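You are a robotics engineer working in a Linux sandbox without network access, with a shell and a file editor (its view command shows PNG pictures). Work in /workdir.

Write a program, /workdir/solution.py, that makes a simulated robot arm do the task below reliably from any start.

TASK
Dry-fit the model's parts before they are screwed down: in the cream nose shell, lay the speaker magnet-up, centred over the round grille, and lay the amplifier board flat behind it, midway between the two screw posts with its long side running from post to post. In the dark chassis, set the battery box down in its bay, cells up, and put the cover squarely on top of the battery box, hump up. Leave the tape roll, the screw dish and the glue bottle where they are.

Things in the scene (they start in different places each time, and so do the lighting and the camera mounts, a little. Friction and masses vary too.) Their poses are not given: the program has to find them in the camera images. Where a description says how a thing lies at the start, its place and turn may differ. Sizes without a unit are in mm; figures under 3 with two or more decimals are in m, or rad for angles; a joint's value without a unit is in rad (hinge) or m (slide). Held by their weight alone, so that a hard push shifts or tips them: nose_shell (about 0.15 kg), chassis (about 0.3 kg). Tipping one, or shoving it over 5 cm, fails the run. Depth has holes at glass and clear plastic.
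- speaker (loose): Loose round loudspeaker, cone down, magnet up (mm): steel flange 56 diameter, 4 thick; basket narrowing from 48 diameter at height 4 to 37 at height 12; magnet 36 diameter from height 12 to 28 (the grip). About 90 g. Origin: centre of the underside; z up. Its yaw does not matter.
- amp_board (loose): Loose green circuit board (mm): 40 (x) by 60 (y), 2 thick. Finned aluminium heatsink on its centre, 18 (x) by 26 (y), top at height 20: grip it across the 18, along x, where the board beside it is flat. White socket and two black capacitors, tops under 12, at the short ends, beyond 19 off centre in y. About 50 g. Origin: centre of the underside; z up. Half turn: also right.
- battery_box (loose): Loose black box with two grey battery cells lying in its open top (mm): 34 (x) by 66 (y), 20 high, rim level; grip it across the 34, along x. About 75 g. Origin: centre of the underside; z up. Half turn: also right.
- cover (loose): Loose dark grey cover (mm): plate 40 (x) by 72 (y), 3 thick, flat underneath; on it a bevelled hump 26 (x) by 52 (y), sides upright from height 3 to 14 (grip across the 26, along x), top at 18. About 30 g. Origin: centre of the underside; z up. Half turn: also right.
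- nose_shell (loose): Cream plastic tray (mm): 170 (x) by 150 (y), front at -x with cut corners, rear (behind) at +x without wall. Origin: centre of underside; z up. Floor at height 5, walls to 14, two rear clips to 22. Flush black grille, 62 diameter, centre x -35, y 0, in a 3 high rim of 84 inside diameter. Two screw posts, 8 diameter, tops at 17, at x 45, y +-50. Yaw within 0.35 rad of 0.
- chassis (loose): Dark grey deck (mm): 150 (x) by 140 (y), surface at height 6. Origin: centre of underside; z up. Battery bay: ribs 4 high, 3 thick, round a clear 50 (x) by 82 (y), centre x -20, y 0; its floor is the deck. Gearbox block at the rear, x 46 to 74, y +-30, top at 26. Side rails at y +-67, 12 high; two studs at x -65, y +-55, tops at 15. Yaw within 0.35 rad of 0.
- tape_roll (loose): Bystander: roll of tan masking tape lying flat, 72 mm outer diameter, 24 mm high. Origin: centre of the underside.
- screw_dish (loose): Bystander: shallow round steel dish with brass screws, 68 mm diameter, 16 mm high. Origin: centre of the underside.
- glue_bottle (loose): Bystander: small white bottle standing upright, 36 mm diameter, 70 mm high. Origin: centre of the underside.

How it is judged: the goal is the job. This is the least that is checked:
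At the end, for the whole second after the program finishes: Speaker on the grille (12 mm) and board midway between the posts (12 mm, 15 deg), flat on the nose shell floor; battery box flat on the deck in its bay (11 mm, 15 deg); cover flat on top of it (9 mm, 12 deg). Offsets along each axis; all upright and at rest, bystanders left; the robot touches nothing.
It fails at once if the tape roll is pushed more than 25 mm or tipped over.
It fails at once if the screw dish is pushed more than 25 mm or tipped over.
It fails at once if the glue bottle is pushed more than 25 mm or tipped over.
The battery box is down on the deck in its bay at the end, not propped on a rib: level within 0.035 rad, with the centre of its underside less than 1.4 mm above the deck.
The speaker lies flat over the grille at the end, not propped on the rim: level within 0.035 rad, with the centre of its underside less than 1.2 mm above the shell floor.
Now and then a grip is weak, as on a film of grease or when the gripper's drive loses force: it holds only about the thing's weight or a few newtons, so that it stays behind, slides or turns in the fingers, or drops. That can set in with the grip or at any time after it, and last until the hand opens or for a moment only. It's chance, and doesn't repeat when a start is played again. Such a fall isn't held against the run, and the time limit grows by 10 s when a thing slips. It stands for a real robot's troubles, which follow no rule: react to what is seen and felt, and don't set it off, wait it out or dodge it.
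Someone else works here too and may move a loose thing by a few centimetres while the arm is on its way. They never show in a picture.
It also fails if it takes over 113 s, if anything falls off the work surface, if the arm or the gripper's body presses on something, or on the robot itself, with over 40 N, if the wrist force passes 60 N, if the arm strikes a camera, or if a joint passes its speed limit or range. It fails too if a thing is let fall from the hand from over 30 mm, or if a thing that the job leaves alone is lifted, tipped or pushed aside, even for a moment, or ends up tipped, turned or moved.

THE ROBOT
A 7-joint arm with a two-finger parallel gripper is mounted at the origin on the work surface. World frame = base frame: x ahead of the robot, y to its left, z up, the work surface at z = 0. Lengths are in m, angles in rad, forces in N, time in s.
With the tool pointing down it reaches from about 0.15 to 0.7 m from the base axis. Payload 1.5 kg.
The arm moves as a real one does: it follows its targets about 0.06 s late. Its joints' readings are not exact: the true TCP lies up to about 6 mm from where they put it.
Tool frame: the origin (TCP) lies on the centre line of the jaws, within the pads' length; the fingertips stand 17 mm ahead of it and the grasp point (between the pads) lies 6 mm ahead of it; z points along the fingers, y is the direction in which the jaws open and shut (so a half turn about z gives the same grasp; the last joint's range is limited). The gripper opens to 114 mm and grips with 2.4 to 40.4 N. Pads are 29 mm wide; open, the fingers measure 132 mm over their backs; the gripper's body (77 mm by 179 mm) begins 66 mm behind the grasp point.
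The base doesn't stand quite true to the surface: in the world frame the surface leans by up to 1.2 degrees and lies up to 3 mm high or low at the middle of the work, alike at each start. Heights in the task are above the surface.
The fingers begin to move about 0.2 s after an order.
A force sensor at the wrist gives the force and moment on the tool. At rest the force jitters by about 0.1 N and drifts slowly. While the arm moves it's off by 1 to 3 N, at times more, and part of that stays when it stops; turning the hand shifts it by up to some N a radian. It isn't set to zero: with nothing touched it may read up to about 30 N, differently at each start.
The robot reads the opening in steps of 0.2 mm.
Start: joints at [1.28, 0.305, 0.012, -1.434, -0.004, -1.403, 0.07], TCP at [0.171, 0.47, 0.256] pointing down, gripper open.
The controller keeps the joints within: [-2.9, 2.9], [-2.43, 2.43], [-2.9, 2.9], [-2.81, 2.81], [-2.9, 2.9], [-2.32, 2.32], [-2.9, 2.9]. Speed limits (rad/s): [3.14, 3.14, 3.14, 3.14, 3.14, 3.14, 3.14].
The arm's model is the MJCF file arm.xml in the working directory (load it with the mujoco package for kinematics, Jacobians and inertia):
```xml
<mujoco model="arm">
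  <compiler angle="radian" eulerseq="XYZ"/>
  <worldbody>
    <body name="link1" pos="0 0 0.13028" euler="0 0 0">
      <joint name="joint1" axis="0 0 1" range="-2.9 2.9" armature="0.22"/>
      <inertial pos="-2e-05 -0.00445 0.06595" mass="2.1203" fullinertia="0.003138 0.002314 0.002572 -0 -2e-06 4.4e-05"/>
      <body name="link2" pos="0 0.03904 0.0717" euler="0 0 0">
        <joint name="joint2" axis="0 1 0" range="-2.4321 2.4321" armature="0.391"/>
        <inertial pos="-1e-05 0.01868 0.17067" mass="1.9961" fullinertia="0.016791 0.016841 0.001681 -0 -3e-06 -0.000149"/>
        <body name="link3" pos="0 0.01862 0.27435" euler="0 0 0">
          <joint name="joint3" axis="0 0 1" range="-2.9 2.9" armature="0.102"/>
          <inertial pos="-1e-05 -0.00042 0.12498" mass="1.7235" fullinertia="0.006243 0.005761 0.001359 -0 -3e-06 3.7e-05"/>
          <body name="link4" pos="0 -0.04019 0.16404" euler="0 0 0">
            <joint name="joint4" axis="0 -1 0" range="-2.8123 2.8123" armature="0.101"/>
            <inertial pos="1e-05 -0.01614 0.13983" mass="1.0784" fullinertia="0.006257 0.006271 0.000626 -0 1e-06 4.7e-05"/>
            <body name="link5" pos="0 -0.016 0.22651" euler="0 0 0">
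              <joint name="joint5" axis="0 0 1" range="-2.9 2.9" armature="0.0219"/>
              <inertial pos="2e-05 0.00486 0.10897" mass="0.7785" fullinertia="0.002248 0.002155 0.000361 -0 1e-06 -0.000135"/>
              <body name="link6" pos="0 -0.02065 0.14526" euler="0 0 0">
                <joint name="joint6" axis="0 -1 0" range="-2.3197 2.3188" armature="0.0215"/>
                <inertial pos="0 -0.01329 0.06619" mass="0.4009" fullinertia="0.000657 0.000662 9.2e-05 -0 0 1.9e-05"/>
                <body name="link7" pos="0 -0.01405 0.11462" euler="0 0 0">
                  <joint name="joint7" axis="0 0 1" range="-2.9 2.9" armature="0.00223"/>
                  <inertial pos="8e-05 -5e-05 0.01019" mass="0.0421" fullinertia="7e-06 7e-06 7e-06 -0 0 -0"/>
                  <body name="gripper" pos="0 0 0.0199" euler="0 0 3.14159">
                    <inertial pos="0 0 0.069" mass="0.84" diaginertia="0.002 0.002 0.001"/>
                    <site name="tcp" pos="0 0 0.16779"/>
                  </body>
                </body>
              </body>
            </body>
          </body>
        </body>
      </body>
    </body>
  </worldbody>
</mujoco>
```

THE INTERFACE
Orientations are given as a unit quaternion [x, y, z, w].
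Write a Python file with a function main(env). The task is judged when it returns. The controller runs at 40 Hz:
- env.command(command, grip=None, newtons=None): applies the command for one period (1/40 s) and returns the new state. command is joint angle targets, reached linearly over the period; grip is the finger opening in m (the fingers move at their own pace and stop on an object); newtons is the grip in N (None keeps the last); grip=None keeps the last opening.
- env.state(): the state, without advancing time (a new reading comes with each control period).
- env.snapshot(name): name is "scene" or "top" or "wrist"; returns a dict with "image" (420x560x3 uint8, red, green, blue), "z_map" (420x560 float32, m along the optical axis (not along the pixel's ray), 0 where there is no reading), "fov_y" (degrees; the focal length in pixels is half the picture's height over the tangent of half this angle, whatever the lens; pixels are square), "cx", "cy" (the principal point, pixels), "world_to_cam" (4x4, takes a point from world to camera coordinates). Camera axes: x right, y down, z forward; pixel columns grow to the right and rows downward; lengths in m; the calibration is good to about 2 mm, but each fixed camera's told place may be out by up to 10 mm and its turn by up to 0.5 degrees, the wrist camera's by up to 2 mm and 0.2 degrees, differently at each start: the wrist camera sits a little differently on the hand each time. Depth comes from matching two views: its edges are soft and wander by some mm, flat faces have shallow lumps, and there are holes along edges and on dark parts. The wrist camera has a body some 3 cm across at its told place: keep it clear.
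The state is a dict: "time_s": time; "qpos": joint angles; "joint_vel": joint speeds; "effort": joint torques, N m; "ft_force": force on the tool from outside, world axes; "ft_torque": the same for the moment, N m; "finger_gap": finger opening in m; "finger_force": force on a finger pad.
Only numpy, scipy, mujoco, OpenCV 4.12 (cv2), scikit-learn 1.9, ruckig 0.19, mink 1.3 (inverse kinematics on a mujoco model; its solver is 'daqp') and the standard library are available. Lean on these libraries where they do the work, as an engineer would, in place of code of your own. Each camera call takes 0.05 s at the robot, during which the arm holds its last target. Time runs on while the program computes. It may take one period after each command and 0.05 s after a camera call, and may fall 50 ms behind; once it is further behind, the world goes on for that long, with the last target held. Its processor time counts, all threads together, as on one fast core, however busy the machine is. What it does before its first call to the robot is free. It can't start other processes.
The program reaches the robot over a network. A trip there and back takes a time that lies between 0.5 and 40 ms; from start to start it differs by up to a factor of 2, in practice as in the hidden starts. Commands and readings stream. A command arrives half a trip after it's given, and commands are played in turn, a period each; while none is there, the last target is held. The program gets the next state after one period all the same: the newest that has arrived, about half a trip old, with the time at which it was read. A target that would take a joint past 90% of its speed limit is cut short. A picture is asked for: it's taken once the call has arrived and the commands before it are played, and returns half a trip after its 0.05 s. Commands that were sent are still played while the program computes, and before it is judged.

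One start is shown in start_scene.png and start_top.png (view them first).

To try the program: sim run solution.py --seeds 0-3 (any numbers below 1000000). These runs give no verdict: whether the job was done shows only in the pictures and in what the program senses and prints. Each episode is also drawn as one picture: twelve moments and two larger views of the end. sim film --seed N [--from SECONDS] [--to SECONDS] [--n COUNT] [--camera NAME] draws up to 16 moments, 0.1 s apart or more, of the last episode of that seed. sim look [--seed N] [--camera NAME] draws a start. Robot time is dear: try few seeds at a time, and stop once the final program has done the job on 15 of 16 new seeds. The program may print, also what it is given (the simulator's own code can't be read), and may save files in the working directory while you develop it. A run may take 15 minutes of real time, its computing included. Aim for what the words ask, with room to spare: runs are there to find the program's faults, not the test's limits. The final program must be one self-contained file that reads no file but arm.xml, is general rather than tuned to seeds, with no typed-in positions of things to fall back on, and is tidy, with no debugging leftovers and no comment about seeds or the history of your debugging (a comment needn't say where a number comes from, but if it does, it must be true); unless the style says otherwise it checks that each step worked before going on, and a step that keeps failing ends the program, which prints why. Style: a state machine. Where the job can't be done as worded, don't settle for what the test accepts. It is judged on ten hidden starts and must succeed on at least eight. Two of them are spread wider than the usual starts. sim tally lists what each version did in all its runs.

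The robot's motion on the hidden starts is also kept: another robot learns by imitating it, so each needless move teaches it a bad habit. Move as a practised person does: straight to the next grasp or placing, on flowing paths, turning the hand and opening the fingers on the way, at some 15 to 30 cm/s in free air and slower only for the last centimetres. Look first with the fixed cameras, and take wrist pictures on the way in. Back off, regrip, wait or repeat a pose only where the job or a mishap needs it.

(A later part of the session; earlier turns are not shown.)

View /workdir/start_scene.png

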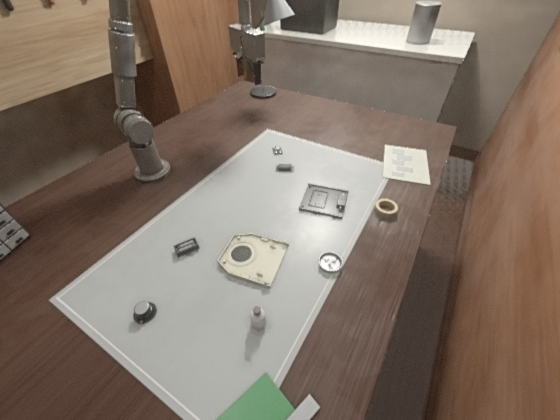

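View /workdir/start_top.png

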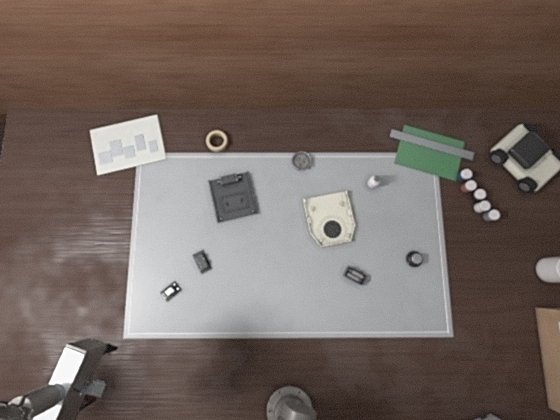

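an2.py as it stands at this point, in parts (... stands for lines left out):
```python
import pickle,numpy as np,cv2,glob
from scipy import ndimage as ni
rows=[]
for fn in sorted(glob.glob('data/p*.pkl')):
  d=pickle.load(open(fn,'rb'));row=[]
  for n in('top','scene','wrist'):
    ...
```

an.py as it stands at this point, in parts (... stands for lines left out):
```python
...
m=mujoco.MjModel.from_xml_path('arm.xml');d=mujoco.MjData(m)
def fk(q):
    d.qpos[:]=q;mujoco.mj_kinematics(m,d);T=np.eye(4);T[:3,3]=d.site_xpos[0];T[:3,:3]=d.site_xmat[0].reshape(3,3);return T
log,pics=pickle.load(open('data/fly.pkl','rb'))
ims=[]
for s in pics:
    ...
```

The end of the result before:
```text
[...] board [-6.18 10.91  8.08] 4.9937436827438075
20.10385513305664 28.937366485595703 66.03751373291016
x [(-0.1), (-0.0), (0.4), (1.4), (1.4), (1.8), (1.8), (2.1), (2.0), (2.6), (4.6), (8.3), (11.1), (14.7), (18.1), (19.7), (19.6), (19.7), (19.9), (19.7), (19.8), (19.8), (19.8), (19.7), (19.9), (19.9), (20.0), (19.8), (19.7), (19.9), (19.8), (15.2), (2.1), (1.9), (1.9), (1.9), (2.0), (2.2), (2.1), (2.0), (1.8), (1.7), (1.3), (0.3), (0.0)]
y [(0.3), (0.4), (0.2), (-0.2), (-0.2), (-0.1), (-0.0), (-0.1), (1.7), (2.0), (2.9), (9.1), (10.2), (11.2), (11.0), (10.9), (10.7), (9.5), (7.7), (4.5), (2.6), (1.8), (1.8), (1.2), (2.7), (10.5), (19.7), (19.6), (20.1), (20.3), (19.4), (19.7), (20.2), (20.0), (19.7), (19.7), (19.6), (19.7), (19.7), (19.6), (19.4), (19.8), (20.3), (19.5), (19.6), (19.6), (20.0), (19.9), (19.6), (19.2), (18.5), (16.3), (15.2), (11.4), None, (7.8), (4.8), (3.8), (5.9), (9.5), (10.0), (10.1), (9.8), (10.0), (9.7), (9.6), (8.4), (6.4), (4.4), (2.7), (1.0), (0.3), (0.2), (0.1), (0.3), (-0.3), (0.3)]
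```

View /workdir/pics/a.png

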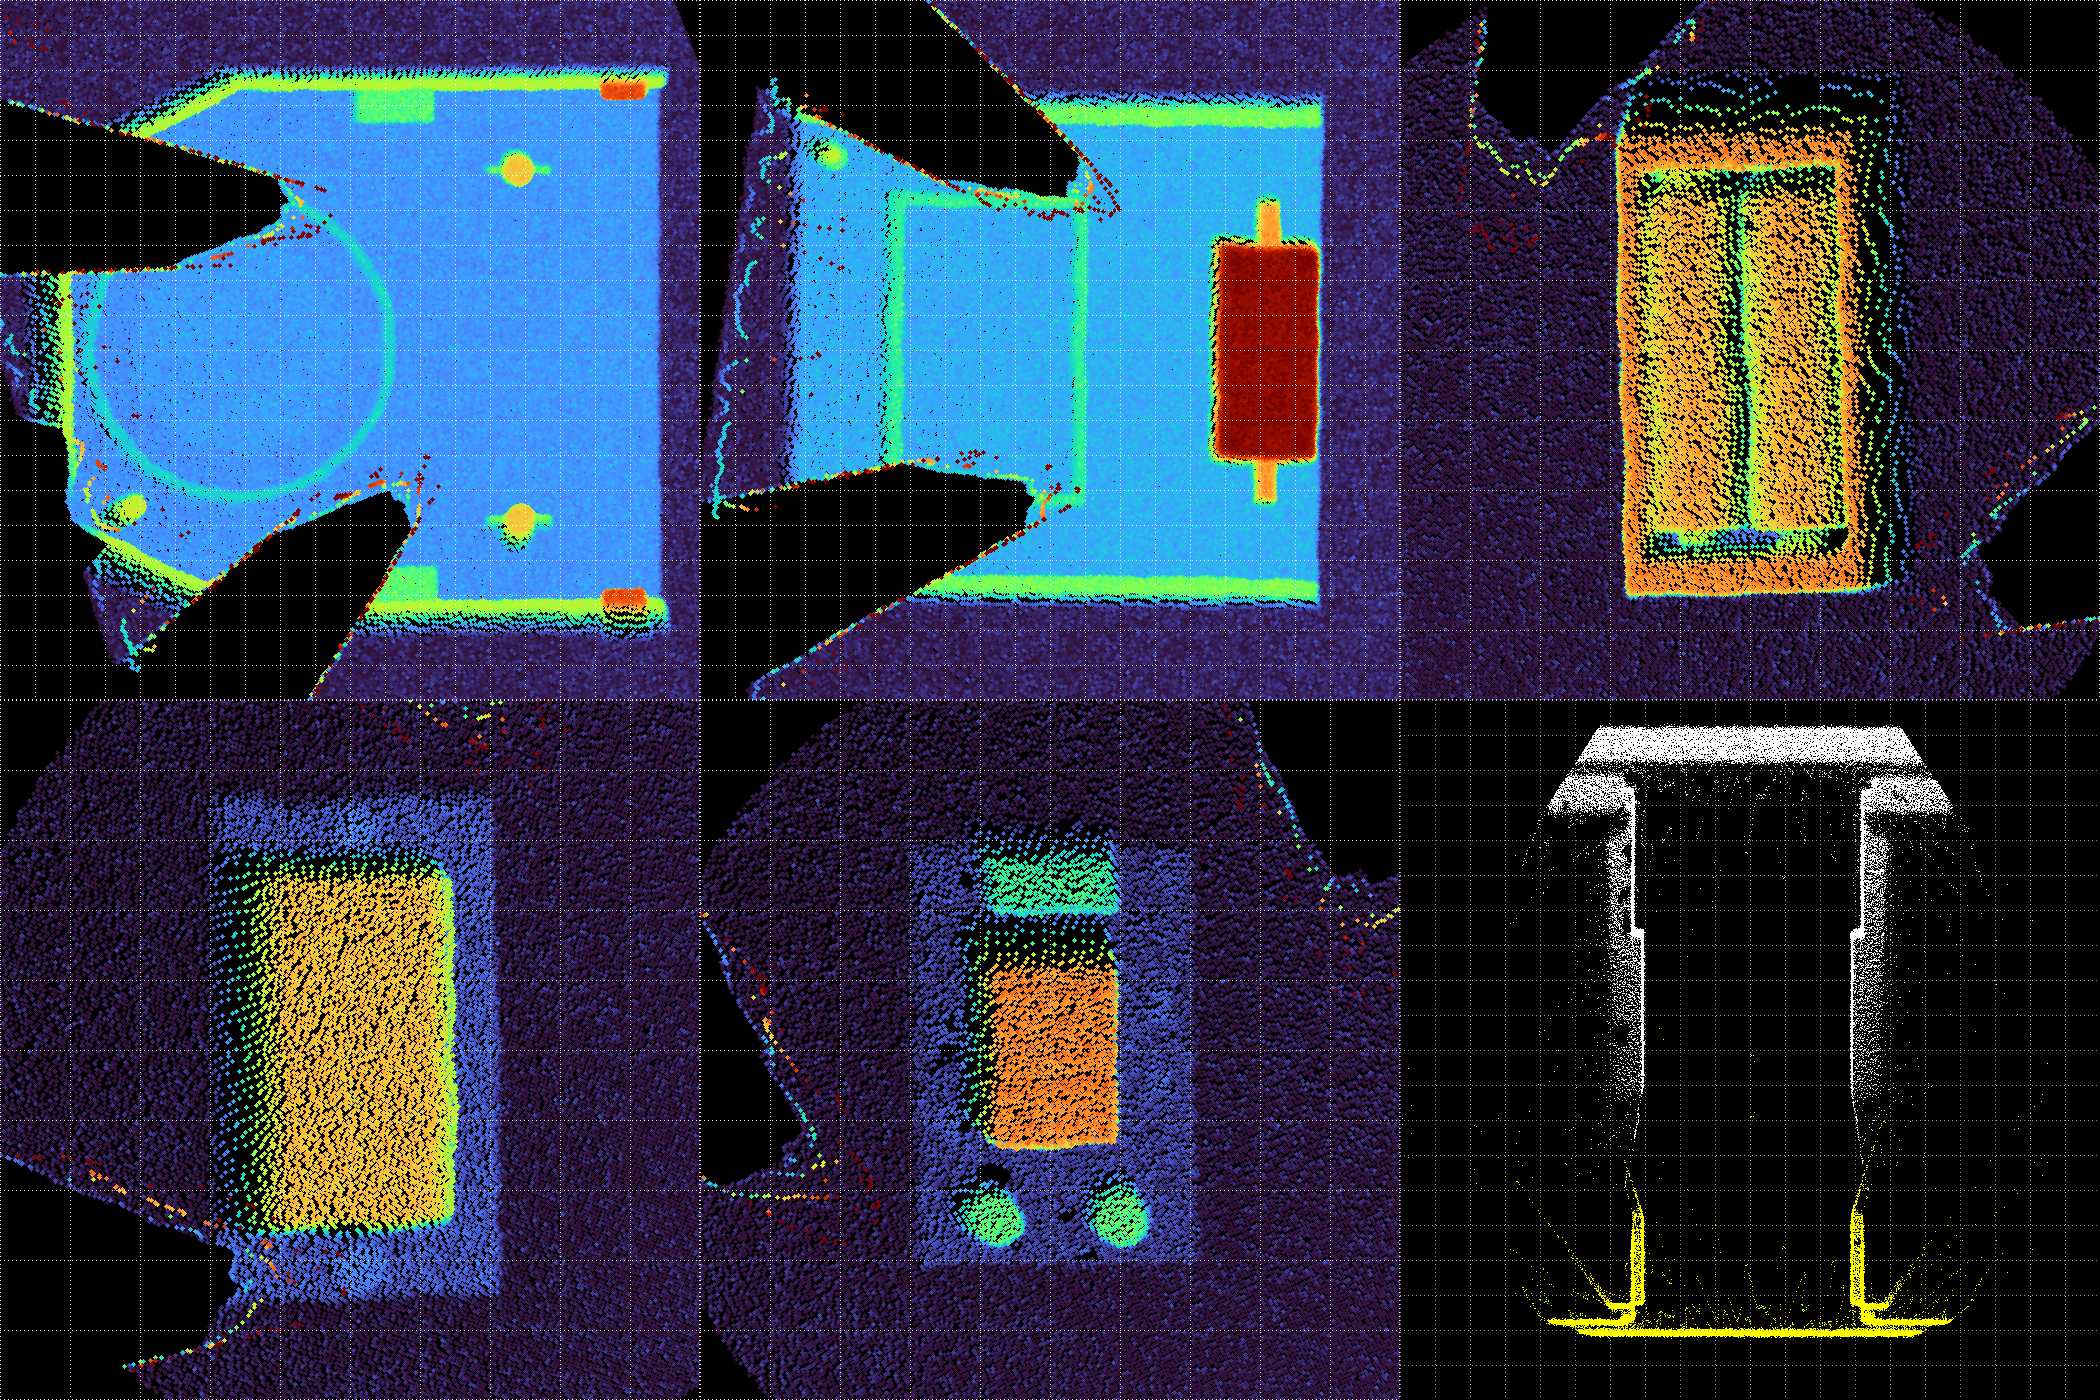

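```bash
cd /workdir; cat > solution.py <<'E'
"""Dry-fit the speaker, the amplifier board, the battery box and its cover.

The top camera finds everything roughly. On the way in to each grasp and each placing, the
wrist camera's depth is fitted to a model of the thing, so that the errors of the arm and of
the camera mounts cancel. `Job` is the state machine that runs the steps.

Poses are 4x4 matrices in the table frame (z = 0 on the work surface). The hand frame sits
between the fingertips with z up and the jaws along y; as a vector it is
[x, y, z, yaw, lean about x, lean about y].
"""
import itertools
from collections import Counter
from dataclasses import dataclass
from enum import Enum, auto

import cv2
import mink
import mujoco
import numpy as np
import ruckig
from scipy import fft, ndimage
from scipy.spatial.transform import Rotation

MM = 1e-3
DT = 1 / 40

TRAVEL_SPEED, LIFT_SPEED, LOWER_SPEED, TOUCH_SPEED = 0.27, 0.15, 0.09, 0.02
CRUISE_CLEARANCE, FINAL_CLEARANCE = 26 * MM, 10 * MM
GRIP_FORCE, BUMP_FORCE, TOUCH_FORCE = 20.0, 7.0, 2.5
MAX_WRIST_TURN = 2.5        # of the hand, from the bearing of the arm
MAX_LEAN = 0.6
MIN_FIT = 0.72              # share of the depth points that a model must explain
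MAX_TRIES = 6               # of one step on one part
TIME_LIMIT = 110.0


# ---------------------------------------------------------------- poses

def pose(x=0.0, y=0.0, z=0.0, yaw=0.0, lean_x=0.0, lean_y=0.0):
    T = np.eye(4)
    lean, turn = Rotation.from_rotvec([[lean_x, lean_y, 0], [0, 0, yaw]]).as_matrix()
    T[:3, :3] = lean @ turn
    T[:3, 3] = x, y, z
    return T


def vector(T, near_yaw=0.0):
    """Inverse of `pose`, with the yaw unwrapped to lie nearest `near_yaw`."""
    lean = np.array([-T[1, 2], T[0, 2]]) / np.sinc(tilt(T) / np.pi)
    yaw = np.arctan2(T[1, 0] - T[0, 1], T[0, 0] + T[1, 1])
    return np.r_[T[:3, 3], near_yaw + wrap(yaw - near_yaw), lean]


def tilt(T):
    return np.arccos(np.clip(T[2, 2], -1, 1))


def wrap(angle, period=2 * np.pi):
    return (angle + period / 2) % period - period / 2


def moved(T, points):
    return points @ T[:3, :3].T + T[:3, 3]


inv = np.linalg.inv
TOOL_IN_HAND = pose(z=17 * MM, lean_x=np.pi)


# ---------------------------------------------------------------- models
# A shape gives the height of a thing over a grid (x, y), all in mm.

def box(x, y, size_x, size_y):
    return (abs(x) < size_x / 2) & (abs(y) < size_y / 2)


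def highest(*layers):
    return np.max(layers, axis=0).astype(float)


def speaker_shape(x, y):
    r = np.hypot(x, y)
    return highest(4 * (r < 28), np.interp(r, [18.5, 24], [12, 4]) * (r < 24), 28 * (r < 18))


def board_shape(x, y):
    return highest(2 * box(x, y, 40, 60), 20 * box(x, y, 18, 26), 10 * box(x, y - 24, 18, 8),
                   11 * (np.hypot(abs(x) - 9, y + 24) < 4))


def battery_shape(x, y):
    cells = (11.5 + np.sqrt(np.maximum(49 - (abs(x) - 7.2) ** 2, 0))) * (abs(y) < 25)
    return np.where(box(x, y, 29, 56), np.maximum(cells, 11), 20 * box(x, y, 34, 66))


def cover_shape(x, y):
    inset = np.minimum(13 - abs(x), 26 - abs(y))
    return highest(3 * box(x, y, 40, 72), np.minimum(14 + 2 * inset, 18) * (inset > 0))


def shell_shape(x, y):
    y = abs(y)
    inset = np.minimum.reduce([x + 85, 75 - y, 0.49 * (x + 35) + 0.87 * (75 - y)])
    return (x < 85) * highest(
        5 * (inset > 0), 14 * (abs(inset) < 2), 8 * (abs(np.hypot(x + 35, y) - 43.2) < 1.2),
        17 * (np.hypot(x - 45, y - 50) < 4), 15 * (np.hypot(x + 65, y - 46) < 3.5),
        22 * box(x - 75, y - 72, 12, 4), 11 * box(x - 10, y - 69, 22, 10))


def chassis_shape(x, y):
    y = abs(y)
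    ribs = box(x + 20, y, 56, 88) & ~box(x + 20, y, 50, 82)
    return highest(6 * box(x, y, 150, 140), 10 * ribs, 26 * box(x - 60, y, 28, 60),
                   20 * box(x - 60, y, 6, 84), 12 * box(x, y - 67, 150, 6),
                   15 * (np.hypot(x + 65, y - 55) < 4))


@dataclass(frozen=True)
class Grid:
    """Layout of a height map."""
    cell: float
    size: tuple


BENCH_GRID, BENCH_CENTRE = Grid(4 * MM, (240, 360)), np.array([0.45, 0.0])


class Model:
    """A thing's shape as height templates (to find it) and a distance field (to fit it).

    `seats` marks where other parts get put on it; those places are left out of both.
    """
    HALF, BELOW, ABOVE = 104, 10, 42        # extent of the distance field, mm

    def __init__(self, name, shape, yaws, grid, seats=None):
        self.name, self.yaws, self.grid = name, np.asarray(yaws), grid
        axis = np.arange(-self.HALF, self.HALF) + 0.5
        x, y = np.meshgrid(axis, axis, indexing="ij")
        self.heights = shape(x, y)
        self.outside = ndimage.distance_transform_edt(self.heights == 0) * MM
        self.bare = ~seats(x, y) if seats else np.ones(x.shape, bool)
        self.top = self.heights.max() * MM
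        self.radius = np.hypot(x, y)[self.heights > 0].max() * MM
        self.area = np.sum((self.heights > 0) & self.bare) * MM ** 2

        z = np.arange(-self.BELOW, self.ABOVE) + 0.5
        solid = (z < self.heights[..., None]) & (self.heights[..., None] > 0)
        field = np.where(solid, 0.5 - ndimage.distance_transform_edt(solid),
                         ndimage.distance_transform_edt(~solid) - 0.5)
        self.field = (field * MM).astype("f4")
        self.normals = np.stack(np.gradient(ndimage.gaussian_filter(field, 0.6)), -1).astype("f4")
        self.templates = {g: self._templates(g) for g in (grid, BENCH_GRID)}

    def _templates(self, grid):
        """Spectra of window, window * height and window * height^2, for each yaw."""
        soft = ndimage.gaussian_filter(self.heights, 0.6 * grid.cell / MM) * MM
        window = (self.outside < 9 * MM) & self.bare
        x, y = np.meshgrid(*(fft.fftfreq(n, 1 / n) * grid.cell / MM for n in grid.size),
                           indexing="ij")
        stacks = []
        for yaw in self.yaws:
            c, s = np.cos(yaw), np.sin(yaw)
            at = np.array([c * x + s * y, c * y - s * x]) + self.HALF - 0.5
            w = ndimage.map_coordinates(window.astype(float), at, order=1)
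            h = ndimage.map_coordinates(soft, at, order=1)
            stacks.append([w, w * h, w * h * h])
        stacks = np.array(stacks, "f4")
        return fft.rfft2(stacks).conj(), stacks[0, 0].sum()

    def _cells(self, local):
        return tuple(np.clip(local[:, :2] / MM + self.HALF, 0, 2 * self.HALF - 1).astype(int).T)

    def over(self, local, margin=0.0):
        """Which points (in the model's frame) lie over its outline, seats left out."""
        cells = self._cells(local)
        return (self.outside[cells] <= margin) & self.bare[cells]

    def distance(self, local):
        """Signed distance of points to the surface, and its gradient."""
        at = local / MM + [self.HALF - 0.5, self.HALF - 0.5, self.BELOW - 0.5]
        nearest = np.clip(np.rint(at), 0, np.array(self.field.shape) - 1).astype(int)
        return (ndimage.map_coordinates(self.field, at.T, order=1, mode="nearest"),
                self.normals[tuple(nearest.T)])


@dataclass(eq=False)
class Part:
    """A part to be moved: how it is gripped and where it belongs."""
    model: Model
    width: float            # between the pads
    tips: tuple             # usual and greatest height of the fingertips over its underside
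    support: Model          # what it is put on
    fixture: Model          # what is sighted to put it there
    seat: np.ndarray        # its pose on the support
    round: bool = False


def build_parts():
    fine, coarse = Grid(2 * MM, (144, 144)), Grid(3 * MM, (144, 144))
    half_turn, ahead = np.arange(12) * np.pi / 12, np.linspace(-0.6, 0.6, 13)
    shell = Model("nose shell", shell_shape, ahead, coarse,
                  lambda x, y: (np.hypot(x + 35, y) < 33) | box(x - 45, y, 50, 70))
    chassis = Model("chassis", chassis_shape, ahead, coarse, lambda x, y: box(x + 20, y, 46, 78))
    speaker = Model("speaker", speaker_shape, [0.0], fine)
    board = Model("amplifier board", board_shape, np.arange(18) * np.pi / 9, fine)
    battery = Model("battery box", battery_shape, half_turn, fine)
    cover = Model("cover", cover_shape, half_turn, fine)
    return [
        Part(speaker, 36 * MM, (15 * MM, 22 * MM), shell, shell, pose(-35 * MM, 0, 5 * MM), True),
        Part(board, 18 * MM, (6 * MM, 14 * MM), shell, shell, pose(45 * MM, 0, 5 * MM)),
        Part(battery, 34 * MM, (7.5 * MM, 14 * MM), chassis, chassis, pose(-20 * MM, 0, 6 * MM)),
        Part(cover, 26 * MM, (5.5 * MM, 10 * MM), battery, chassis, pose(0, 0, 20 * MM)),
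    ]


# ---------------------------------------------------------------- seeing

def depth_points(shot, stride):
    """Image of world points, and which of them are sound (no hole, no smeared edge)."""
    z = cv2.medianBlur(shot["z_map"], 3)
    focal = z.shape[0] / 2 / np.tan(np.radians(shot["fov_y"]) / 2)
    step = cv2.morphologyEx(z, cv2.MORPH_GRADIENT, np.ones((3, 3), "u1"))
    sound = ((z > 0) & (step < 10 * z / focal))[::stride, ::stride]
    v, u = np.ogrid[:z.shape[0]:stride, :z.shape[1]:stride]
    z = z[::stride, ::stride]
    rays = np.stack([(u - shot["cx"]) / focal * z, (v - shot["cy"]) / focal * z, z], -1)
    return moved(inv(shot["world_to_cam"]), rays), sound


def surface_pose(points):
    """World pose of the work surface, which most of the low points lie on."""
    points = points[abs(points[:, 2]) < 0.04][::5]
    A = np.c_[points[:, :2], np.ones(len(points))]
    on = np.ones(len(points), bool)
    for band in np.array([10, 5, 3, 3, 3]) * MM:
        plane = np.linalg.lstsq(A[on], points[on, 2], rcond=None)[0]
        on = abs(A @ plane - points[:, 2]) < band
    return pose(z=plane[2], lean_x=plane[1], lean_y=-plane[0])


class Cloud:
    """Depth points in the table frame, in which models are found and fitted."""

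    def __init__(self, points, noise, spacing):
        self.points, self.noise, self.spacing = points, noise, spacing

    @classmethod
    def from_fixed_camera(cls, shot):
        points, sound = depth_points(shot, 1)
        arm = ndimage.binary_dilation(sound & (points[..., 2] > 0.12), iterations=4)
        points = points[sound & ~arm]
        points = points[(points[:, 0] > 0.1) & (np.hypot(*points[:, :2].T) < 0.88)]
        points = moved(inv(surface_pose(points)), points)
        return cls(points[points[:, 2] > -0.01], 2.5 * MM, 3.3 * MM)

    @classmethod
    def from_wrist(cls, shot, table, hand, gap):
        points, sound = depth_points(shot, 2)
        points = moved(inv(table), points)
        x, y, z = np.moveaxis(moved(inv(hand), points), -1, 0)
        fingers = (z > -1 * MM) & (abs(x) < 17 * MM) & (abs(y) > gap / 2 - 1 * MM)
        robot = ndimage.binary_dilation(sound & (fingers | (z > 40 * MM)), iterations=2)
        return cls(points[sound & ~robot], 0.8 * MM, 1 * MM)

    def without(self, model, T):
        """The cloud less the points on a thing at pose T."""
        local = moved(inv(T), self.points)
        on = model.over(local, 5 * MM) & (local[:, 2] > -4 * MM)
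        return Cloud(self.points[~on], self.noise, self.spacing)

    def match(self, model, grid, centre, reach, count):
        """The level poses within `reach` of `centre` where the model's relief fits best."""
        size = np.array(grid.size)
        corner = centre - size * grid.cell / 2
        ij = np.rint((self.points[:, :2] - corner) / grid.cell).astype(int)
        inside = np.all((ij >= 0) & (ij < size), axis=1)
        flat = np.ravel_multi_index(ij[inside].T, grid.size)
        hits = np.bincount(flat, minlength=size.prod())
        h = np.bincount(flat, self.points[inside, 2], size.prod()) / np.maximum(hits, 1)
        maps = np.array([hits > 0, h, h * h], "f4").reshape(3, *grid.size)
        seen, h, hh = fft.rfft2(maps)
        spectra, full = model.templates[grid]
        w, t, tt = spectra.swapaxes(0, 1)
        n, sum_t, sum_tt, sum_h, cross = (
            fft.irfft2(s, grid.size)
            for s in (seen * w, seen * t, seen * tt, h * w, hh * w - 2 * h * t))
        n = np.maximum(n, 1)
        base = (sum_h - sum_t) / n
        relief = np.maximum(sum_tt - sum_t ** 2 / n, n * MM ** 2)
        cost = np.where(n > 0.3 * full, (cross + sum_tt - n * base ** 2) / relief, np.inf)
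        turn, cost = cost.argmin(0), cost.min(0)
        xy = corner + np.moveaxis(np.indices(grid.size), 0, -1) * grid.cell
        cost[np.linalg.norm(xy - centre, axis=-1) > reach] = np.inf
        for _ in range(count):
            at = np.unravel_index(cost.argmin(), grid.size)
            if not cost[at] < 0.9:
                return
            yield cost[at], pose(*xy[at], base[turn[at]][at], model.yaws[turn[at]])
            cost[np.linalg.norm(xy - xy[at], axis=-1) < 15 * MM] = np.inf

    def fit(self, model, T, level=False):
        """Refine a pose by robust Gauss-Newton. Returns the share of points explained, and it."""
        local = moved(inv(T), self.points)
        near = self.points[model.over(local, 12 * MM) & (local[:, 2] < model.top + 15 * MM)]
        sample = near[::max(1, len(near) // 3500)]
        free = [0, 1, 2, 5] if level else list(range(6))
        damping = np.diag(np.array([1, 1, 1] + [(20 * MM) ** 2] * 3)[free]) * 0.5
        for scale in np.geomspace(4 * MM, self.noise, 12):
            local = moved(inv(T), sample)
            local = local[model.over(local, 6 * MM) & (local[:, 2] > 1.3 * MM)]
            d, normal = model.distance(local)
            J = np.c_[normal, np.cross(local, normal)][:, free]
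            weighted = J.T / (1 + (d / scale) ** 2) ** 2
            change = np.zeros(6)
            change[free] = 1.3 * np.linalg.solve(weighted @ J + damping, weighted @ d)
            T = T @ pose(*change[[0, 1, 2, 5, 3, 4]])
        local = moved(inv(T), near)
        local = local[model.over(local)]
        explained = np.sum(abs(model.distance(local)[0]) < 1.7 * self.noise)
        return explained / max(len(local), 0.25 * model.area / self.spacing ** 2), T

    def best_fit(self, model, guesses, level=False):
        """The pose that the best of the guesses refines to, or None if none is convincing."""
        best, found = MIN_FIT, None
        for guess in guesses:
            score, T = self.fit(model, guess, level)
            if score > best and tilt(T) < 1.2:
                best, found = score, T
            if best > 0.85:
                break
        return found

    def find(self, model, near):
        """Look for a thing round about the pose `near`, where it may lie propped up."""
        places = [T for _, T in self.match(model, model.grid, near[:2, 3], 0.095, 4)]
        leans = [pose(lean_x=a, lean_y=b) for a, b in ((.3, 0), (-.3, 0), (0, .3), (0, -.3))]
        return self.best_fit(model, places + [near] + [T @ L for T in places[:2] for L in leans])

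    def find_anywhere(self, models):
        """Poses of things anywhere on the bench; the clearest match claims its place first."""
        matches = [(cost, model, T) for model in models
                   for cost, T in self.match(model, BENCH_GRID, BENCH_CENTRE, 0.6, 5)
                   if np.hypot(*T[:2, 3]) < 0.8 and abs(T[2, 3]) < 9 * MM]
        found = {}
        for _, model, T in sorted(matches, key=lambda m: m[0]):
            taken = any(other.over(moved(inv(at), T[None, :3, 3]), 5 * MM)[0]
                        for other, at in found.items())
            if model not in found and not taken:
                found[model] = self.fit(model, T, level=True)[1]
        return found


# ---------------------------------------------------------------- moving

class Axes:
    """Jerk-limited motion of some axes toward a goal that may change at any time."""

    def __init__(self, position, acceleration, jerk):
        n = len(position)
        self.generator = ruckig.Ruckig(n, DT)
        self.input, self.output = ruckig.InputParameter(n), ruckig.OutputParameter(n)
        self.input.synchronization = ruckig.Synchronization.Phase
        self.input.max_acceleration, self.input.max_jerk = acceleration, jerk
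        self.rest_at(position)

    @property
    def position(self):
        return np.array(self.input.current_position)

    def rest_at(self, position):
        still = [0.0] * len(position)
        self.input.current_position = list(position)
        self.input.current_velocity = self.input.current_acceleration = still
        self.aim(position, [1.0] * len(position))

    def aim(self, goal, speeds, end_velocity=0.0):
        self.input.target_position = list(goal)
        self.input.target_velocity = [end_velocity] * len(goal)
        self.input.max_velocity = list(speeds)
        self.time_left = np.inf

    def brake(self):
        velocity = np.array(self.input.current_velocity)
        self.aim(self.position + 0.3 * velocity, self.input.max_velocity)

    def step(self):
        self.generator.update(self.input, self.output)
        self.output.pass_to_input(self.input)
        self.time_left = max(self.output.trajectory.duration - self.output.time, 0.0)


class Arm:
    """Moves the hand; the height is timed apart from the rest, so that corners get rounded."""

    def __init__(self, env, model):
        self.env, self.state = env, env.state()
        self.joints = mink.Configuration(model, self.state["qpos"])
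        self.measured = mink.Configuration(model)
        self.reach_task = mink.FrameTask("tcp", "site", 1.0, 0.5, lm_damping=1e-2)
        self.elbow_task = mink.PostureTask(model, [0, 0, 0.02, 0, 0.02, 0, 0])
        self.elbow_task.set_target(np.zeros(7))
        speeds = {model.joint(i).name: 2.4 for i in range(model.njnt)}
        self.limits = [mink.ConfigurationLimit(model, min_distance_from_limits=0.04),
                       mink.VelocityLimit(model, speeds)]

        shot = env.snapshot("wrist")
        points, sound = depth_points(shot, 2)
        self.table = surface_pose(points[sound])
        self.hand_in_camera = shot["world_to_cam"] @ self.table @ self.hand()
        start = vector(self.hand(), self.state["qpos"][0])
        self.across = Axes(np.delete(start, 2), [0.7, 0.7, 4, 2, 2], [3.5, 3.5, 20, 10, 10])
        self.height = Axes(start[2:3], [0.7], [5.0])
        self.opening = None
        self.lift_forces = [self.state["ft_force"][2]] * 12

    @property
    def gap(self):
        return self.state["finger_gap"]

    @property
    def target(self):
        return np.insert(self.across.position, 2, self.height.position[0])

    def hand(self):
        """The hand's pose by the joint readings."""
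        self.measured.update(self.state["qpos"])
        tool = self.measured.get_transform_frame_to_world("tcp", "site").as_matrix()
        return inv(self.table) @ tool @ inv(TOOL_IN_HAND)

    def aim_across(self, goal):
        way = abs(goal[:2] - self.target[:2]) + 1e-6
        speed = TRAVEL_SPEED * way.max() / np.linalg.norm(way)
        self.across.aim(np.delete(goal, 2), [speed, speed, 1.6, 0.8, 0.8])

    def step(self):
        self.across.step()
        self.height.step()
        tool = self.table @ pose(*self.target) @ TOOL_IN_HAND
        self.reach_task.set_target(mink.SE3.from_matrix(tool))
        for _ in range(2):
            velocity = mink.solve_ik(self.joints, [self.reach_task, self.elbow_task], DT / 2,
                                     "daqp", 1e-5, limits=self.limits)
            self.joints.integrate_inplace(velocity, DT / 2)
        self.state = self.env.command(self.joints.q.copy(), self.opening, GRIP_FORCE)
        self.lift_forces = self.lift_forces[1:] + [self.state["ft_force"][2]]

    def push(self):
        """Recent rise of the upward force on the hand, which leaves out the sensor's offset."""
        return min(self.lift_forces[-2:]) - np.median(self.lift_forces[:8])

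    def stop_lowering(self):
        """Hold the height that the hand is at, which takes the load off what it touches."""
        self.height.rest_at([max(self.target[2], self.hand()[2, 3] - 0.6 * MM)])

    def look(self):
        """The wrist camera's cloud, and the hand's pose when it was taken."""
        shot = self.env.snapshot("wrist")
        hand = inv(shot["world_to_cam"] @ self.table) @ self.hand_in_camera
        return Cloud.from_wrist(shot, self.table, hand, self.gap), hand


def hand_goal(part, part_pose, hand_on_part, near_yaw):
    """Hand vector for a part's pose; of the turns that are as good, the one nearest `near_yaw`."""
    turn = near_yaw - vector(part_pose @ hand_on_part, near_yaw)[3]
    if not part.round:
        turn = np.pi * np.round(turn / np.pi)
    return vector(part_pose @ pose(yaw=turn) @ hand_on_part, near_yaw)


def grasp_pose(tips):
    return pose(z=tips, yaw=np.pi / 2)


def seating_error(part, seat, actual):
    """Sideways offset, height, turn and tilt of a part from its seat."""
    off = inv(seat) @ actual
    turn = 0.0 if part.round else abs(wrap(vector(off)[3], np.pi))
    return np.array([abs(off[:2, 3]).max(), abs(off[2, 3]), turn, tilt(off)])


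# ---------------------------------------------------------------- the job

class State(Enum):
    SURVEY = auto()
    CHOOSE = auto()
    APPROACH = auto()
    SEARCH = auto()
    GRIP = auto()
    CARRY = auto()
    SET_DOWN = auto()
    RELEASE = auto()
    RECOVER = auto()
    REVIEW = auto()
    DONE = auto()


class GiveUp(Exception):
    pass


class Job:
    """One method per state; each checks its own outcome and returns the next state."""
    SEATED = np.array([4.5 * MM, 1.8 * MM, 0.09, 0.04])     # limits on `seating_error`

    def __init__(self, env):
        self.parts = build_parts()
        self.fixtures = list(dict.fromkeys(part.fixture for part in self.parts))
        self.env = env
        self.arm = Arm(env, mujoco.MjModel.from_xml_path("arm.xml"))
        self.poses = {}             # model -> where it was last seen
        self.unconfirmed = set()    # models so far seen only by a fixed camera
        self.offsets = []           # what the wrist camera corrected those sightings by
        self.fitted = {}            # model -> (its fixture, its pose on that), once seated
        self.clutter = None         # raised points that belong to no model
        self.part = None
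        self.in_hand = None         # the held part's pose in the hand frame
        self.yaws = None            # of the hand, at the grasp and at the placing
        self.goal = None            # hand vector at the end of the coming descent
        self.tries = Counter()
        self.trouble = "none"

    def run(self):
        state = State.SURVEY
        while state is not State.DONE:
            self.tries[state, self.part] += 1
            if self.tries[state, self.part] > MAX_TRIES:
                raise GiveUp(f"{state.name} keeps failing; last trouble: {self.trouble}")
            if self.arm.state["time_s"] > TIME_LIMIT:
                raise GiveUp(f"out of time; last trouble: {self.trouble}")
            state = getattr(self, state.name.lower())()

    def note(self, text):
        print(f"{self.arm.state['time_s']:5.1f} s  {text}")

    def setback(self, trouble, then):
        self.trouble = f"{self.part.model.name}: {trouble}" if self.part else trouble
        self.note(self.trouble)
        return then

    # -- what is where

    def sighted(self, model, T):
        """Record a wrist sighting; carry along what sits on it, and correct rough sightings."""
        if model in self.unconfirmed:
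            self.unconfirmed.remove(model)
            shift = T[:2, 3] - self.poses[model][:2, 3]
            if np.linalg.norm(shift) < 22 * MM:
                self.offsets.append(shift)
                for other in self.unconfirmed:
                    self.poses[other][:2, 3] += shift / len(self.offsets)
        self.poses[model] = T
        for other, (fixture, on_fixture) in self.fitted.items():
            if fixture is model:
                self.poses[other] = T @ on_fixture

    def seat(self, part):
        return self.poses[part.support] @ part.seat

    def highest_along(self, start, end):
        """Height of the tallest thing that the fingers or their load pass near."""
        things = [[*T[:2, 3], T[2, 3] + model.top + model.radius * np.sin(tilt(T)), model.radius]
                  for model, T in self.poses.items()
                  if self.in_hand is None or model is not self.part.model]
        things = np.vstack([things, self.clutter])
        way = end - start
        share = np.clip((things[:, :2] - start) @ way / max(way @ way, 1e-9), 0, 1)
        distance = np.linalg.norm(things[:, :2] - start - share[:, None] * way, axis=1)
        return things[distance < things[:, 3] + 0.05, 2].max(initial=12 * MM)

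    def dropped(self):
        return self.in_hand is not None and self.arm.gap < self.part.width - 4 * MM

    def plan_yaws(self):
        """Hand yaws for the grasp and the placing that take the least turning."""
        now = self.arm.target[3]
        options = []
        for T in self.poses[self.part.model], self.seat(self.part):
            bearing = np.arctan2(T[1, 3], T[0, 3])
            if self.part.round:
                options.append([bearing + np.clip(now - bearing, -1.9, 1.9)])
            else:
                yaws = vector(T @ grasp_pose(0))[3] + np.pi * np.arange(-2, 3)
                options.append(yaws[abs(yaws - bearing) < MAX_WRIST_TURN])
        self.yaws = min(itertools.product(*options),
                        key=lambda y: abs(y[0] - now) + abs(y[1] - y[0]))

    def plan_grasp(self, cloud):
        """Set the goal and the opening so that the fingers clear whatever lies beside the part."""
        part, T = self.part, self.poses[self.part.model]
        usual, greatest = part.tips
        options = []
        for play, turn in itertools.product((22 * MM, 10 * MM),
                                            (0, 0.6, -0.6) if part.round else (0,)):
            goal = hand_goal(part, T, grasp_pose(0), self.yaws[0] + turn)
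            x, y, z = moved(inv(pose(*goal)), cloud.points).T
            inner = (part.width + play) / 2
            under = z[(abs(x) < 16 * MM) & (abs(abs(y) - inner - 5 * MM) < 7 * MM)]
            floor = np.sort(under)[-12] if len(under) > 12 else 0.0
            options.append((max(usual, floor + 2 * MM), play, goal))
        tips, play, goal = min(options, key=lambda o: max(o[0], usual + 1.5 * MM))
        self.goal = vector(pose(*goal) @ pose(z=min(tips, greatest)), goal[3])
        self.arm.opening = part.width + play

    def plan_placing(self):
        self.goal = hand_goal(self.part, self.seat(self.part), inv(self.in_hand), self.yaws[1])
        self.goal[4:] = np.clip(self.goal[4:], -MAX_LEAN, MAX_LEAN)

    def sight_load(self, cloud, hand):
        """Update where the part sits in the hand: it may have slid or swung between the pads."""
        swings = [pose(lean_y=a) for a in (0, 0.35, -0.35, 0.7, -0.7)]
        guesses = (hand @ swing @ pose(z=-slide) @ self.in_hand
                   for swing in swings for slide in (0, 6 * MM))
        T = cloud.best_fit(self.part.model, guesses)
        if T is not None:
            self.in_hand = inv(hand) @ T
        return T is not None

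    def check_seat(self, cloud, actual):
        """Seating error of the part at pose `actual`, against the fixture as it is seen now."""
        fixture = self.part.fixture
        T = cloud.without(self.part.model, actual).best_fit(fixture, [self.poses[fixture]])
        if T is not None:
            self.sighted(fixture, T)
        return seating_error(self.part, self.seat(self.part), actual)

    def mark_fitted(self, error):
        model, fixture = self.part.model, self.part.fixture
        self.fitted[model] = fixture, inv(self.poses[fixture]) @ self.poses[model]
        self.note(f"{model.name} fitted: {error[0] / MM:.1f} mm aside, {error[1] / MM:.1f} mm in "
                  f"height, turned {np.degrees(error[2]):.1f}, tilted {np.degrees(error[3]):.1f}")
        return State.CHOOSE

    # -- motions

    def overhang(self):
        """How far the fingers or their load reach below the hand's origin."""
        lean = np.sin(np.linalg.norm(self.arm.target[4:])) * 0.02
        if self.in_hand is None:
            return lean
        return lean - self.in_hand[2, 3] + np.sin(tilt(self.in_hand)) * self.part.model.radius

    def travel(self, goal, clearance=FINAL_CLEARANCE):
        """Arc over what is in the way toward `goal`. Returns while still sinking toward it."""
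        arm, under_way, arriving = self.arm, False, False
        while not self.dropped():
            here = arm.target
            way = goal[:2] - here[:2]
            if not under_way:
                near = here[:2] + way * min(1, 0.07 / max(np.linalg.norm(way), 1e-9))
                under_way = here[2] - self.overhang() > self.highest_along(here[:2], near)
                if under_way:
                    arm.aim_across(goal)
            arriving = under_way and arm.across.time_left < 0.4
            height = self.highest_along(here[:2], goal[:2]) + self.overhang()
            arm.height.aim([height + (clearance if arriving else CRUISE_CLEARANCE)], [LIFT_SPEED])
            arm.step()
            slow = abs(arm.height.input.current_velocity[0]) < LOWER_SPEED
            if arriving and arm.across.time_left < 0.2 and arm.height.time_left < 0.5 and slow:
                return True
        return False

    def line_up(self):
        """Bring the hand over the goal, keeping above the things until it is nearly there."""
        arm = self.arm
        arm.aim_across(self.goal)
        while not self.dropped():
            off = abs(self.goal - arm.target)
            ready = self.in_hand is not None or abs(arm.gap - arm.opening) < 4 * MM
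            if off[:2].max() < 4 * MM and off[3:].max() < 0.06 and (
                    ready or arm.across.time_left == 0 and arm.gap > self.part.width + 6 * MM):
                return
            arm.step()

    def far_from_goal(self):
        off = abs(self.goal - self.arm.target)
        return np.linalg.norm(off[:2]) > 30 * MM or off[3] > 0.5

    def wait_for(self, condition, seconds):
        for _ in range(round(seconds / DT)):
            if condition():
                return True
            self.arm.step()
        return condition()

    # -- states

    def survey(self):
        """Find everything with a fixed camera."""
        models = self.fixtures + [part.model for part in self.parts]
        for camera in "top", "scene":
            cloud = Cloud.from_fixed_camera(self.env.snapshot(camera))
            self.poses = {**cloud.find_anywhere(models), **self.poses}
            missing = [model.name for model in models if model not in self.poses]
            if not missing:
                break
        else:
            return self.setback("cannot see the " + ", ".join(missing), State.SURVEY)
        self.unconfirmed = set(models)
        raised = cloud.points[cloud.points[:, 2] > 15 * MM]
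        for model, T in self.poses.items():
            raised = raised[np.linalg.norm(raised[:, :2] - T[:2, 3], axis=1) > model.radius]
        # The bottle's thin tip hardly shows in depth, so what is tall counts as tall as it.
        tall = raised[:, 2] > 40 * MM
        raised[tall, 2] = np.maximum(raised[tall, 2], 70 * MM)
        self.clutter = np.c_[raised, np.where(tall, 0.04, 0.01)]
        return State.CHOOSE

    def choose(self):
        """Take the next part of the shortest round that puts the battery box before its cover."""
        def length(order):
            stops = [self.arm.target[:2]]
            for part in order:
                base = self.poses[part.fixture]
                stops += [self.poses[part.model][:2, 3], (base @ part.seat)[:2, 3]]
            return np.linalg.norm(np.diff(stops, axis=0), axis=1).sum()

        def allowed(order):
            return not any(a.support is b.model for a, b in itertools.combinations(order, 2))

        left = [part for part in self.parts if part.model not in self.fitted]
        if not left:
            return State.REVIEW
        self.part = min(filter(allowed, itertools.permutations(left)), key=length)[0]
        return State.APPROACH

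    def approach(self):
        """Go to the part, setting the fingers on the way, and sight it on the way in."""
        part = self.part
        self.plan_yaws()
        self.arm.opening = part.width + 22 * MM
        self.travel(hand_goal(part, self.poses[part.model], grasp_pose(0), self.yaws[0]))
        cloud, _ = self.arm.look()
        T = cloud.find(part.model, self.poses[part.model])
        if T is None:
            return self.setback("not where it was expected", State.SEARCH)
        self.sighted(part.model, T)
        if np.linalg.norm((T - self.seat(part))[:2, 3]) < 20 * MM:
            error = self.check_seat(cloud, T)
            if np.all(error < self.SEATED):
                return self.mark_fitted(error)
        if tilt(T) > MAX_LEAN:
            raise GiveUp(f"the {part.model.name} lies too steeply to be gripped")
        self.plan_yaws()
        self.plan_grasp(cloud)
        if self.far_from_goal():
            return self.setback("has moved", State.APPROACH)
        return State.GRIP

    def search(self):
        """Look for a missing part or fixture from higher up, then with the fixed cameras."""
        model = self.part.model if self.in_hand is None else self.part.fixture
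        if not self.travel(self.arm.target, clearance=0.08):
            return self.setback("slipped out of the fingers", State.RECOVER)
        cloud, hand = self.arm.look()
        if self.in_hand is not None:
            cloud = cloud.without(self.part.model, hand @ self.in_hand)
        rough = [T for _, T in cloud.match(model, BENCH_GRID, hand[:2, 3], 0.25, 5)]
        found = cloud.best_fit(model, rough)
        for camera in "top", "scene":
            if found is None:
                cloud = Cloud.from_fixed_camera(self.env.snapshot(camera))
                others = [m for m in self.poses if m is not model and m not in self.fitted]
                found = cloud.find_anywhere([model] + others).get(model)
        if found is None:
            return self.setback(f"no camera shows the {model.name} upright", State.SEARCH)
        self.sighted(model, found)
        return State.APPROACH if self.in_hand is None else State.CARRY

    def grip(self):
        """Lower the fingers round the part and close them."""
        arm, part = self.arm, self.part
        self.line_up()
        arm.height.aim(self.goal[2:3], [LOWER_SPEED])
        while max(arm.height.time_left, arm.across.time_left) > 0.1:
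            arm.step()
            if arm.push() > BUMP_FORCE:
                arm.stop_lowering()
                return self.setback("the fingers met something on the way down", State.APPROACH)
        arm.opening = 0.0
        self.wait_for(lambda: arm.state["finger_force"] > GRIP_FORCE / 2
                      or arm.gap < part.width + 0.4 * MM, 1.0)
        self.wait_for(lambda: False, 2 * DT)
        if abs(arm.gap - part.width) > 3 * MM:
            arm.opening = part.width + 22 * MM
            self.wait_for(lambda: arm.gap > arm.opening - 4 * MM, 0.8)
            return self.setback("the fingers did not close on its grip", State.APPROACH)
        self.in_hand = inv(pose(*self.goal)) @ self.poses[part.model]
        return State.CARRY

    def carry(self):
        """Bring the part over its seat, sighting both it and the fixture on the way in."""
        part = self.part
        self.plan_placing()
        if not self.travel(self.goal):
            return self.setback("slipped out of the fingers", State.RECOVER)
        cloud, hand = self.arm.look()
        if not self.sight_load(cloud, hand):
            self.wait_for(self.dropped, 0.2)
            return self.setback("not seen in the fingers", State.CARRY)
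        cloud = cloud.without(part.model, hand @ self.in_hand)
        T = cloud.find(part.fixture, self.poses[part.fixture])
        if T is None:
            return self.setback(f"the {part.fixture.name} is not in sight", State.SEARCH)
        self.sighted(part.fixture, T)
        self.plan_placing()
        if self.far_from_goal():
            return self.setback(f"the {part.fixture.name} has moved", State.CARRY)
        return State.SET_DOWN

    def set_down(self):
        """Lower the part until it is felt to touch, and see that it is seated."""
        arm = self.arm
        self.line_up()
        creep_from = self.goal[2] + 3 * MM
        creeping = arm.target[2] < creep_from + 2 * MM
        arm.height.aim([creep_from], [LOWER_SPEED], -TOUCH_SPEED)
        while arm.push() < (TOUCH_FORCE if arm.target[2] < creep_from else BUMP_FORCE):
            creeping = creeping or arm.height.time_left < DT
            if creeping:
                if arm.target[2] < self.goal[2] - 3.4 * MM:
                    break
                arm.height.aim([self.goal[2] - 3.5 * MM], [TOUCH_SPEED])
            arm.step()
            if self.dropped():
                return self.setback("slipped out of the fingers", State.RECOVER)
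        arm.stop_lowering()
        arm.step()
        cloud, hand = arm.look()
        if not self.sight_load(cloud, hand):
            return self.setback("not seen in the fingers", State.CARRY)
        error = self.check_seat(cloud, hand @ self.in_hand)
        # A part that touches at a slight tilt settles flat when it is let go.
        if np.all(error < self.SEATED + [0, 2.5 * MM, 0, 0.1]):
            return State.RELEASE
        return self.setback("did not come down on its seat", State.CARRY)

    def release(self):
        """Open the fingers and see that the part stays seated."""
        arm, part = self.arm, self.part
        self.poses[part.model] = arm.hand() @ self.in_hand
        arm.opening = part.width + 18 * MM
        if not self.wait_for(lambda: arm.gap > part.width + 9 * MM, 1.0):
            return self.setback("the fingers do not open", State.RELEASE)
        self.in_hand = None
        cloud, _ = arm.look()
        T = cloud.best_fit(part.model, [self.poses[part.model], self.seat(part)])
        if T is None:
            return self.setback("not seen on its seat", State.APPROACH)
        self.sighted(part.model, T)
        error = self.check_seat(cloud, T)
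        if np.all(error < self.SEATED):
            return self.mark_fitted(error)
        return self.setback("lies off its seat", State.APPROACH)

    def recover(self):
        """After a slip: stop, open the fingers, and expect the part under where it left them."""
        arm, part = self.arm, self.part
        x, y, _, yaw, _, _ = vector(arm.hand() @ self.in_hand)
        self.poses[part.model] = pose(x, y, self.poses[part.model][2, 3], yaw)
        self.in_hand = None
        arm.across.brake()
        clear = self.highest_along(arm.target[:2], arm.target[:2]) + CRUISE_CLEARANCE
        arm.height.aim([max(arm.target[2], clear)], [LIFT_SPEED])
        self.wait_for(lambda: arm.target[2] > clear - 15 * MM, 1.0)
        arm.opening = part.width + 22 * MM
        self.wait_for(lambda: arm.gap > part.width, 1.0)
        return State.APPROACH

    def review(self):
        """Lift the hand clear, and see with the fixed cameras that no part has left its seat."""
        arm = self.arm
        clear = self.highest_along(arm.target[:2], arm.target[:2]) + 0.05
        arm.height.aim([clear], [LIFT_SPEED])
        self.wait_for(lambda: arm.height.time_left == 0, 2.0)
        clouds = [Cloud.from_fixed_camera(self.env.snapshot(name)) for name in ("top", "scene")]
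        for part in self.parts:
            if not any(other.support is part.model for other in self.parts):
                verdicts = [self.looks_seated(cloud, part) for cloud in clouds]
                if False in verdicts and True not in verdicts:
                    self.part = part
                    del self.fitted[part.model]
                    return self.setback("seems to have left its seat", State.APPROACH)
        return State.DONE

    def looks_seated(self, cloud, part):
        """Whether a fixed camera shows the part on its seat; None if it has no clear view."""
        fixture = part.fixture
        rough = cloud.match(fixture, BENCH_GRID, self.poses[fixture][:2, 3], 0.07, 1)
        T = cloud.best_fit(fixture, (T for _, T in rough), level=True)
        if T is None:
            return None
        expected = T @ self.fitted[part.model][1]
        covered = part.model.over(moved(inv(expected), cloud.points)).sum()
        if covered * cloud.spacing ** 2 < 0.6 * part.model.area:
            return None
        score, actual = cloud.fit(part.model, expected, level=True)
        return bool(score > MIN_FIT and seating_error(part, expected, actual)[0] < 7 * MM)


def main(env):
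    job = Job(env)
    try:
        job.run()
        job.note("all four parts are fitted")
    except GiveUp as reason:
        job.note(f"stopped: {reason}")
E
cat > t1.py <<'E'
import pickle,glob,time,numpy as np,mujoco,cv2
cv2.setNumThreads(1)
from solution import *
np.set_printoptions(precision=1,suppress=True,linewidth=170)
t=time.time();parts=build_parts();print(time.time()-t)
M={'speaker':parts[0].model,'board':parts[1].model,'battery':parts[2].model,'cover':parts[3].model,'shell':parts[0].fixture,'chassis':parts[2].fixture}
def show(T): return None if T is None else vector(T)*[1e3,1e3,1e3,57.3,57.3,57.3]
for fn in sorted(glob.glob('data/p*.pkl'))[::-1]:
    d=pickle.load(open(fn,'rb'))
    for cam in('scene','top'):
        t=time.time();c=Cloud.from_fixed_camera(d[cam]);F=c.find_anywhere(list(M.values()));print(fn,cam,time.time()-t)
        for m,T in F.items(): print('  ',m.name,show(T),round(c.fit(m,T,True)[0],2),[round(float(k),2) for k,_ in c.match(m,BENCH_GRID,BENCH_CENTRE,.6,5)])
p,s=depth_points(d['wrist'],2);table=surface_pose(p[s]);print(show(table))
m=mujoco.MjModel.from_xml_path('arm.xml');cf=mink.Configuration(m,d['state']['qpos'])
hic=d['wrist']['world_to_cam']@cf.get_transform_frame_to_world("tcp","site").as_matrix()@inv(TOOL_IN_HAND)
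log,pics=pickle.load(open('data/fly.pkl','rb'))
tags=[s['tag'] for s in pics]
for i,s in enumerate(pics):
    tag=next(t for t in tags[i:] if t!='moving');tag=tag if tag in M else 'speaker'
    t=time.time();hand=inv(s['world_to_cam']@table)@hic;c=Cloud.from_wrist(s,table,hand,s['after']['finger_gap']);t1=time.time()
    T=c.find(M[tag],F[M[tag]]);t2=time.time()
    print(tag,s['tag'],show(T),T is not None and round(c.fit(M[tag],T)[0],2),round(t1-t,3),round(t2-t1,3), show(inv(hand)@T) if s['tag'] in('grip','held') else '')
    if s['tag']==tag: print('     others',[(k,round(float(max([c.fit(m,G)[0] for _,G in c.match(m,m.grid,hand[:2,3],.095,4)],default=0)),2)) for k,m in M.items()])
E
OMP_NUM_THREADS=1 OPENBLAS_NUM_THREADS=1 python t1.py
```

```text
6.698507785797119
data/p2807050.pkl scene 0.4920833110809326
   speaker [442.1 423.5  -0.4   0.7  -0.    0. ] 1.0 [0.05, 0.33, 0.49, 0.52, 0.55]
   cover [ 385.4 -221.7   -1.   147.6   -0.     0. ] 0.99 [0.08, 0.24, 0.43, 0.55, 0.59]
   chassis [531.5 -34.7   0.1  -6.7  -0.    0. ] 0.99 [0.13, 0.37, 0.41, 0.42, 0.46]
   battery box [ 479.3 -317.3   -0.6   13.7   -0.     0. ] 1.0 [0.17, 0.31, 0.36, 0.47, 0.49]
   amplifier board [492.5 485.4   4.4  18.4  -0.    0. ] 0.78 [0.31, 0.52, 0.59, 0.6, 0.61]
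   nose shell [505.1 216.8  -0.4  -4.4  -0.    0. ] 1.0 [0.56, 0.89, 0.9]
data/p2807050.pkl top 0.4196145534515381
   speaker [437.2 421.4   0.   10.7  -0.    0. ] 1.0 [0.07, 0.34, 0.4, 0.51, 0.55]
   cover [ 380.9 -222.4    1.4  146.7   -0.     0. ] 0.99 [0.12, 0.22, 0.37, 0.38, 0.57]
   chassis [528.4 -39.3  -0.7  -7.2  -0.    0. ] 1.0 [0.14, 0.35, 0.37, 0.38, 0.4]
   battery box [ 473.7 -320.1   -0.3   11.6   -0.     0. ] 1.0 [0.15, 0.26, 0.38, 0.51, 0.58]
   amplifier board [489.4 481.3   2.2  11.8  -0.    0. ] 1.0 [0.19, 0.48, 0.55, 0.6, 0.61]
   nose shell [501.3 214.6  -0.2  -4.5  -0.    0. ] 1.0 [0.44, 0.87, 0.88, 0.88]
data/p0.pkl scene 0.40282750129699707
   speaker [486.6 230.9  -1.   -5.8  -0.    0. ] 1.0 [0.04, 0.34, 0.44, 0.54, 0.58]
   cover [ 586.8 -327.4   -0.4   27.2   -0.     0. ] 0.99 [0.04, 0.24, 0.5, 0.52, 0.53]
   chassis [ 570.2 -177.5    0.     8.7   -0.     0. ] 1.0 [0.13, 0.32, 0.38, 0.41, 0.47]
   amplifier board [ 383.2 -232.8    0.6   66.4   -0.     0. ] 1.0 [0.17, 0.51, 0.61, 0.68, 0.69]
   battery box [583.2 252.7   0.9 137.3  -0.    0. ] 1.0 [0.22, 0.25, 0.37, 0.38, 0.56]
   nose shell [672.2  81.4  -0.1 -19.   -0.    0. ] 1.0 [0.59]
data/p0.pkl top 0.452714204788208
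   speaker [499.4 234.6   0.6   3.3  -0.    0. ] 1.0 [0.04, 0.39, 0.45, 0.46, 0.51]
   cover [ 597.2 -324.2   -0.6   23.2   -0.     0. ] 1.0 [0.08, 0.34, 0.36, 0.43, 0.53]
   battery box [592.  254.3   0.3 134.9  -0.    0. ] 1.0 [0.11, 0.3, 0.35, 0.57, 0.66]
   chassis [ 580.2 -175.2   -0.3    9.5   -0.     0. ] 1.0 [0.14, 0.35, 0.4, 0.44, 0.47]
   amplifier board [ 393.7 -228.7    2.2   64.2   -0.     0. ] 0.95 [0.15, 0.63, 0.64, 0.64, 0.64]
   nose shell [680.7  84.6  -0.1 -18.8  -0.    0. ] 1.0 [0.47, 0.87, 0.87, 0.89]
[0.  0.  7.  0.  0.6 0.5]
speaker moving [489.5 229.3   1.5  -3.   -0.3  -0.1] 1.0 0.014 0.034 
speaker moving [489.2 229.7   1.7  -0.3  -0.1   0.4] 1.0 0.012 0.036 
speaker speaker [489.3 229.7   1.8   1.8  -0.2   0. ] 1.0 0.013 0.031 
     others [('speaker', 1.0), ('board', 0.9), ('battery', 0.95), ('cover', 0.66), ('shell', 0.0), ('chassis', 0.75)]
speaker pregrip [489.2 229.4   1.7  -1.3   0.    0.3] 1.0 0.008 0.026 
speaker grip [489.1 230.2   1.8  -2.    0.    0.2] 1.0 0.009 0.026 [ -1.9   1.  -14.1  -3.5   0.7   0.8]
Traceback (most recent call last):
  File "/workdir/t1.py", line 22, in <module>
    print(tag,s['tag'],show(T),T is not None and round(c.fit(M[tag],T)[0],2),round(t1-t,3),round(t2-t1,3), show(inv(hand)@T) if s['tag'] in('grip','held') else '')
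                                                                                                                ~~~~~~~~~^~
ValueError: matmul: Input operand 1 does not have enough dimensions (has 0, gufunc core with signature (n?,k),(k,m?)->(n?,m?) requires 1)
```

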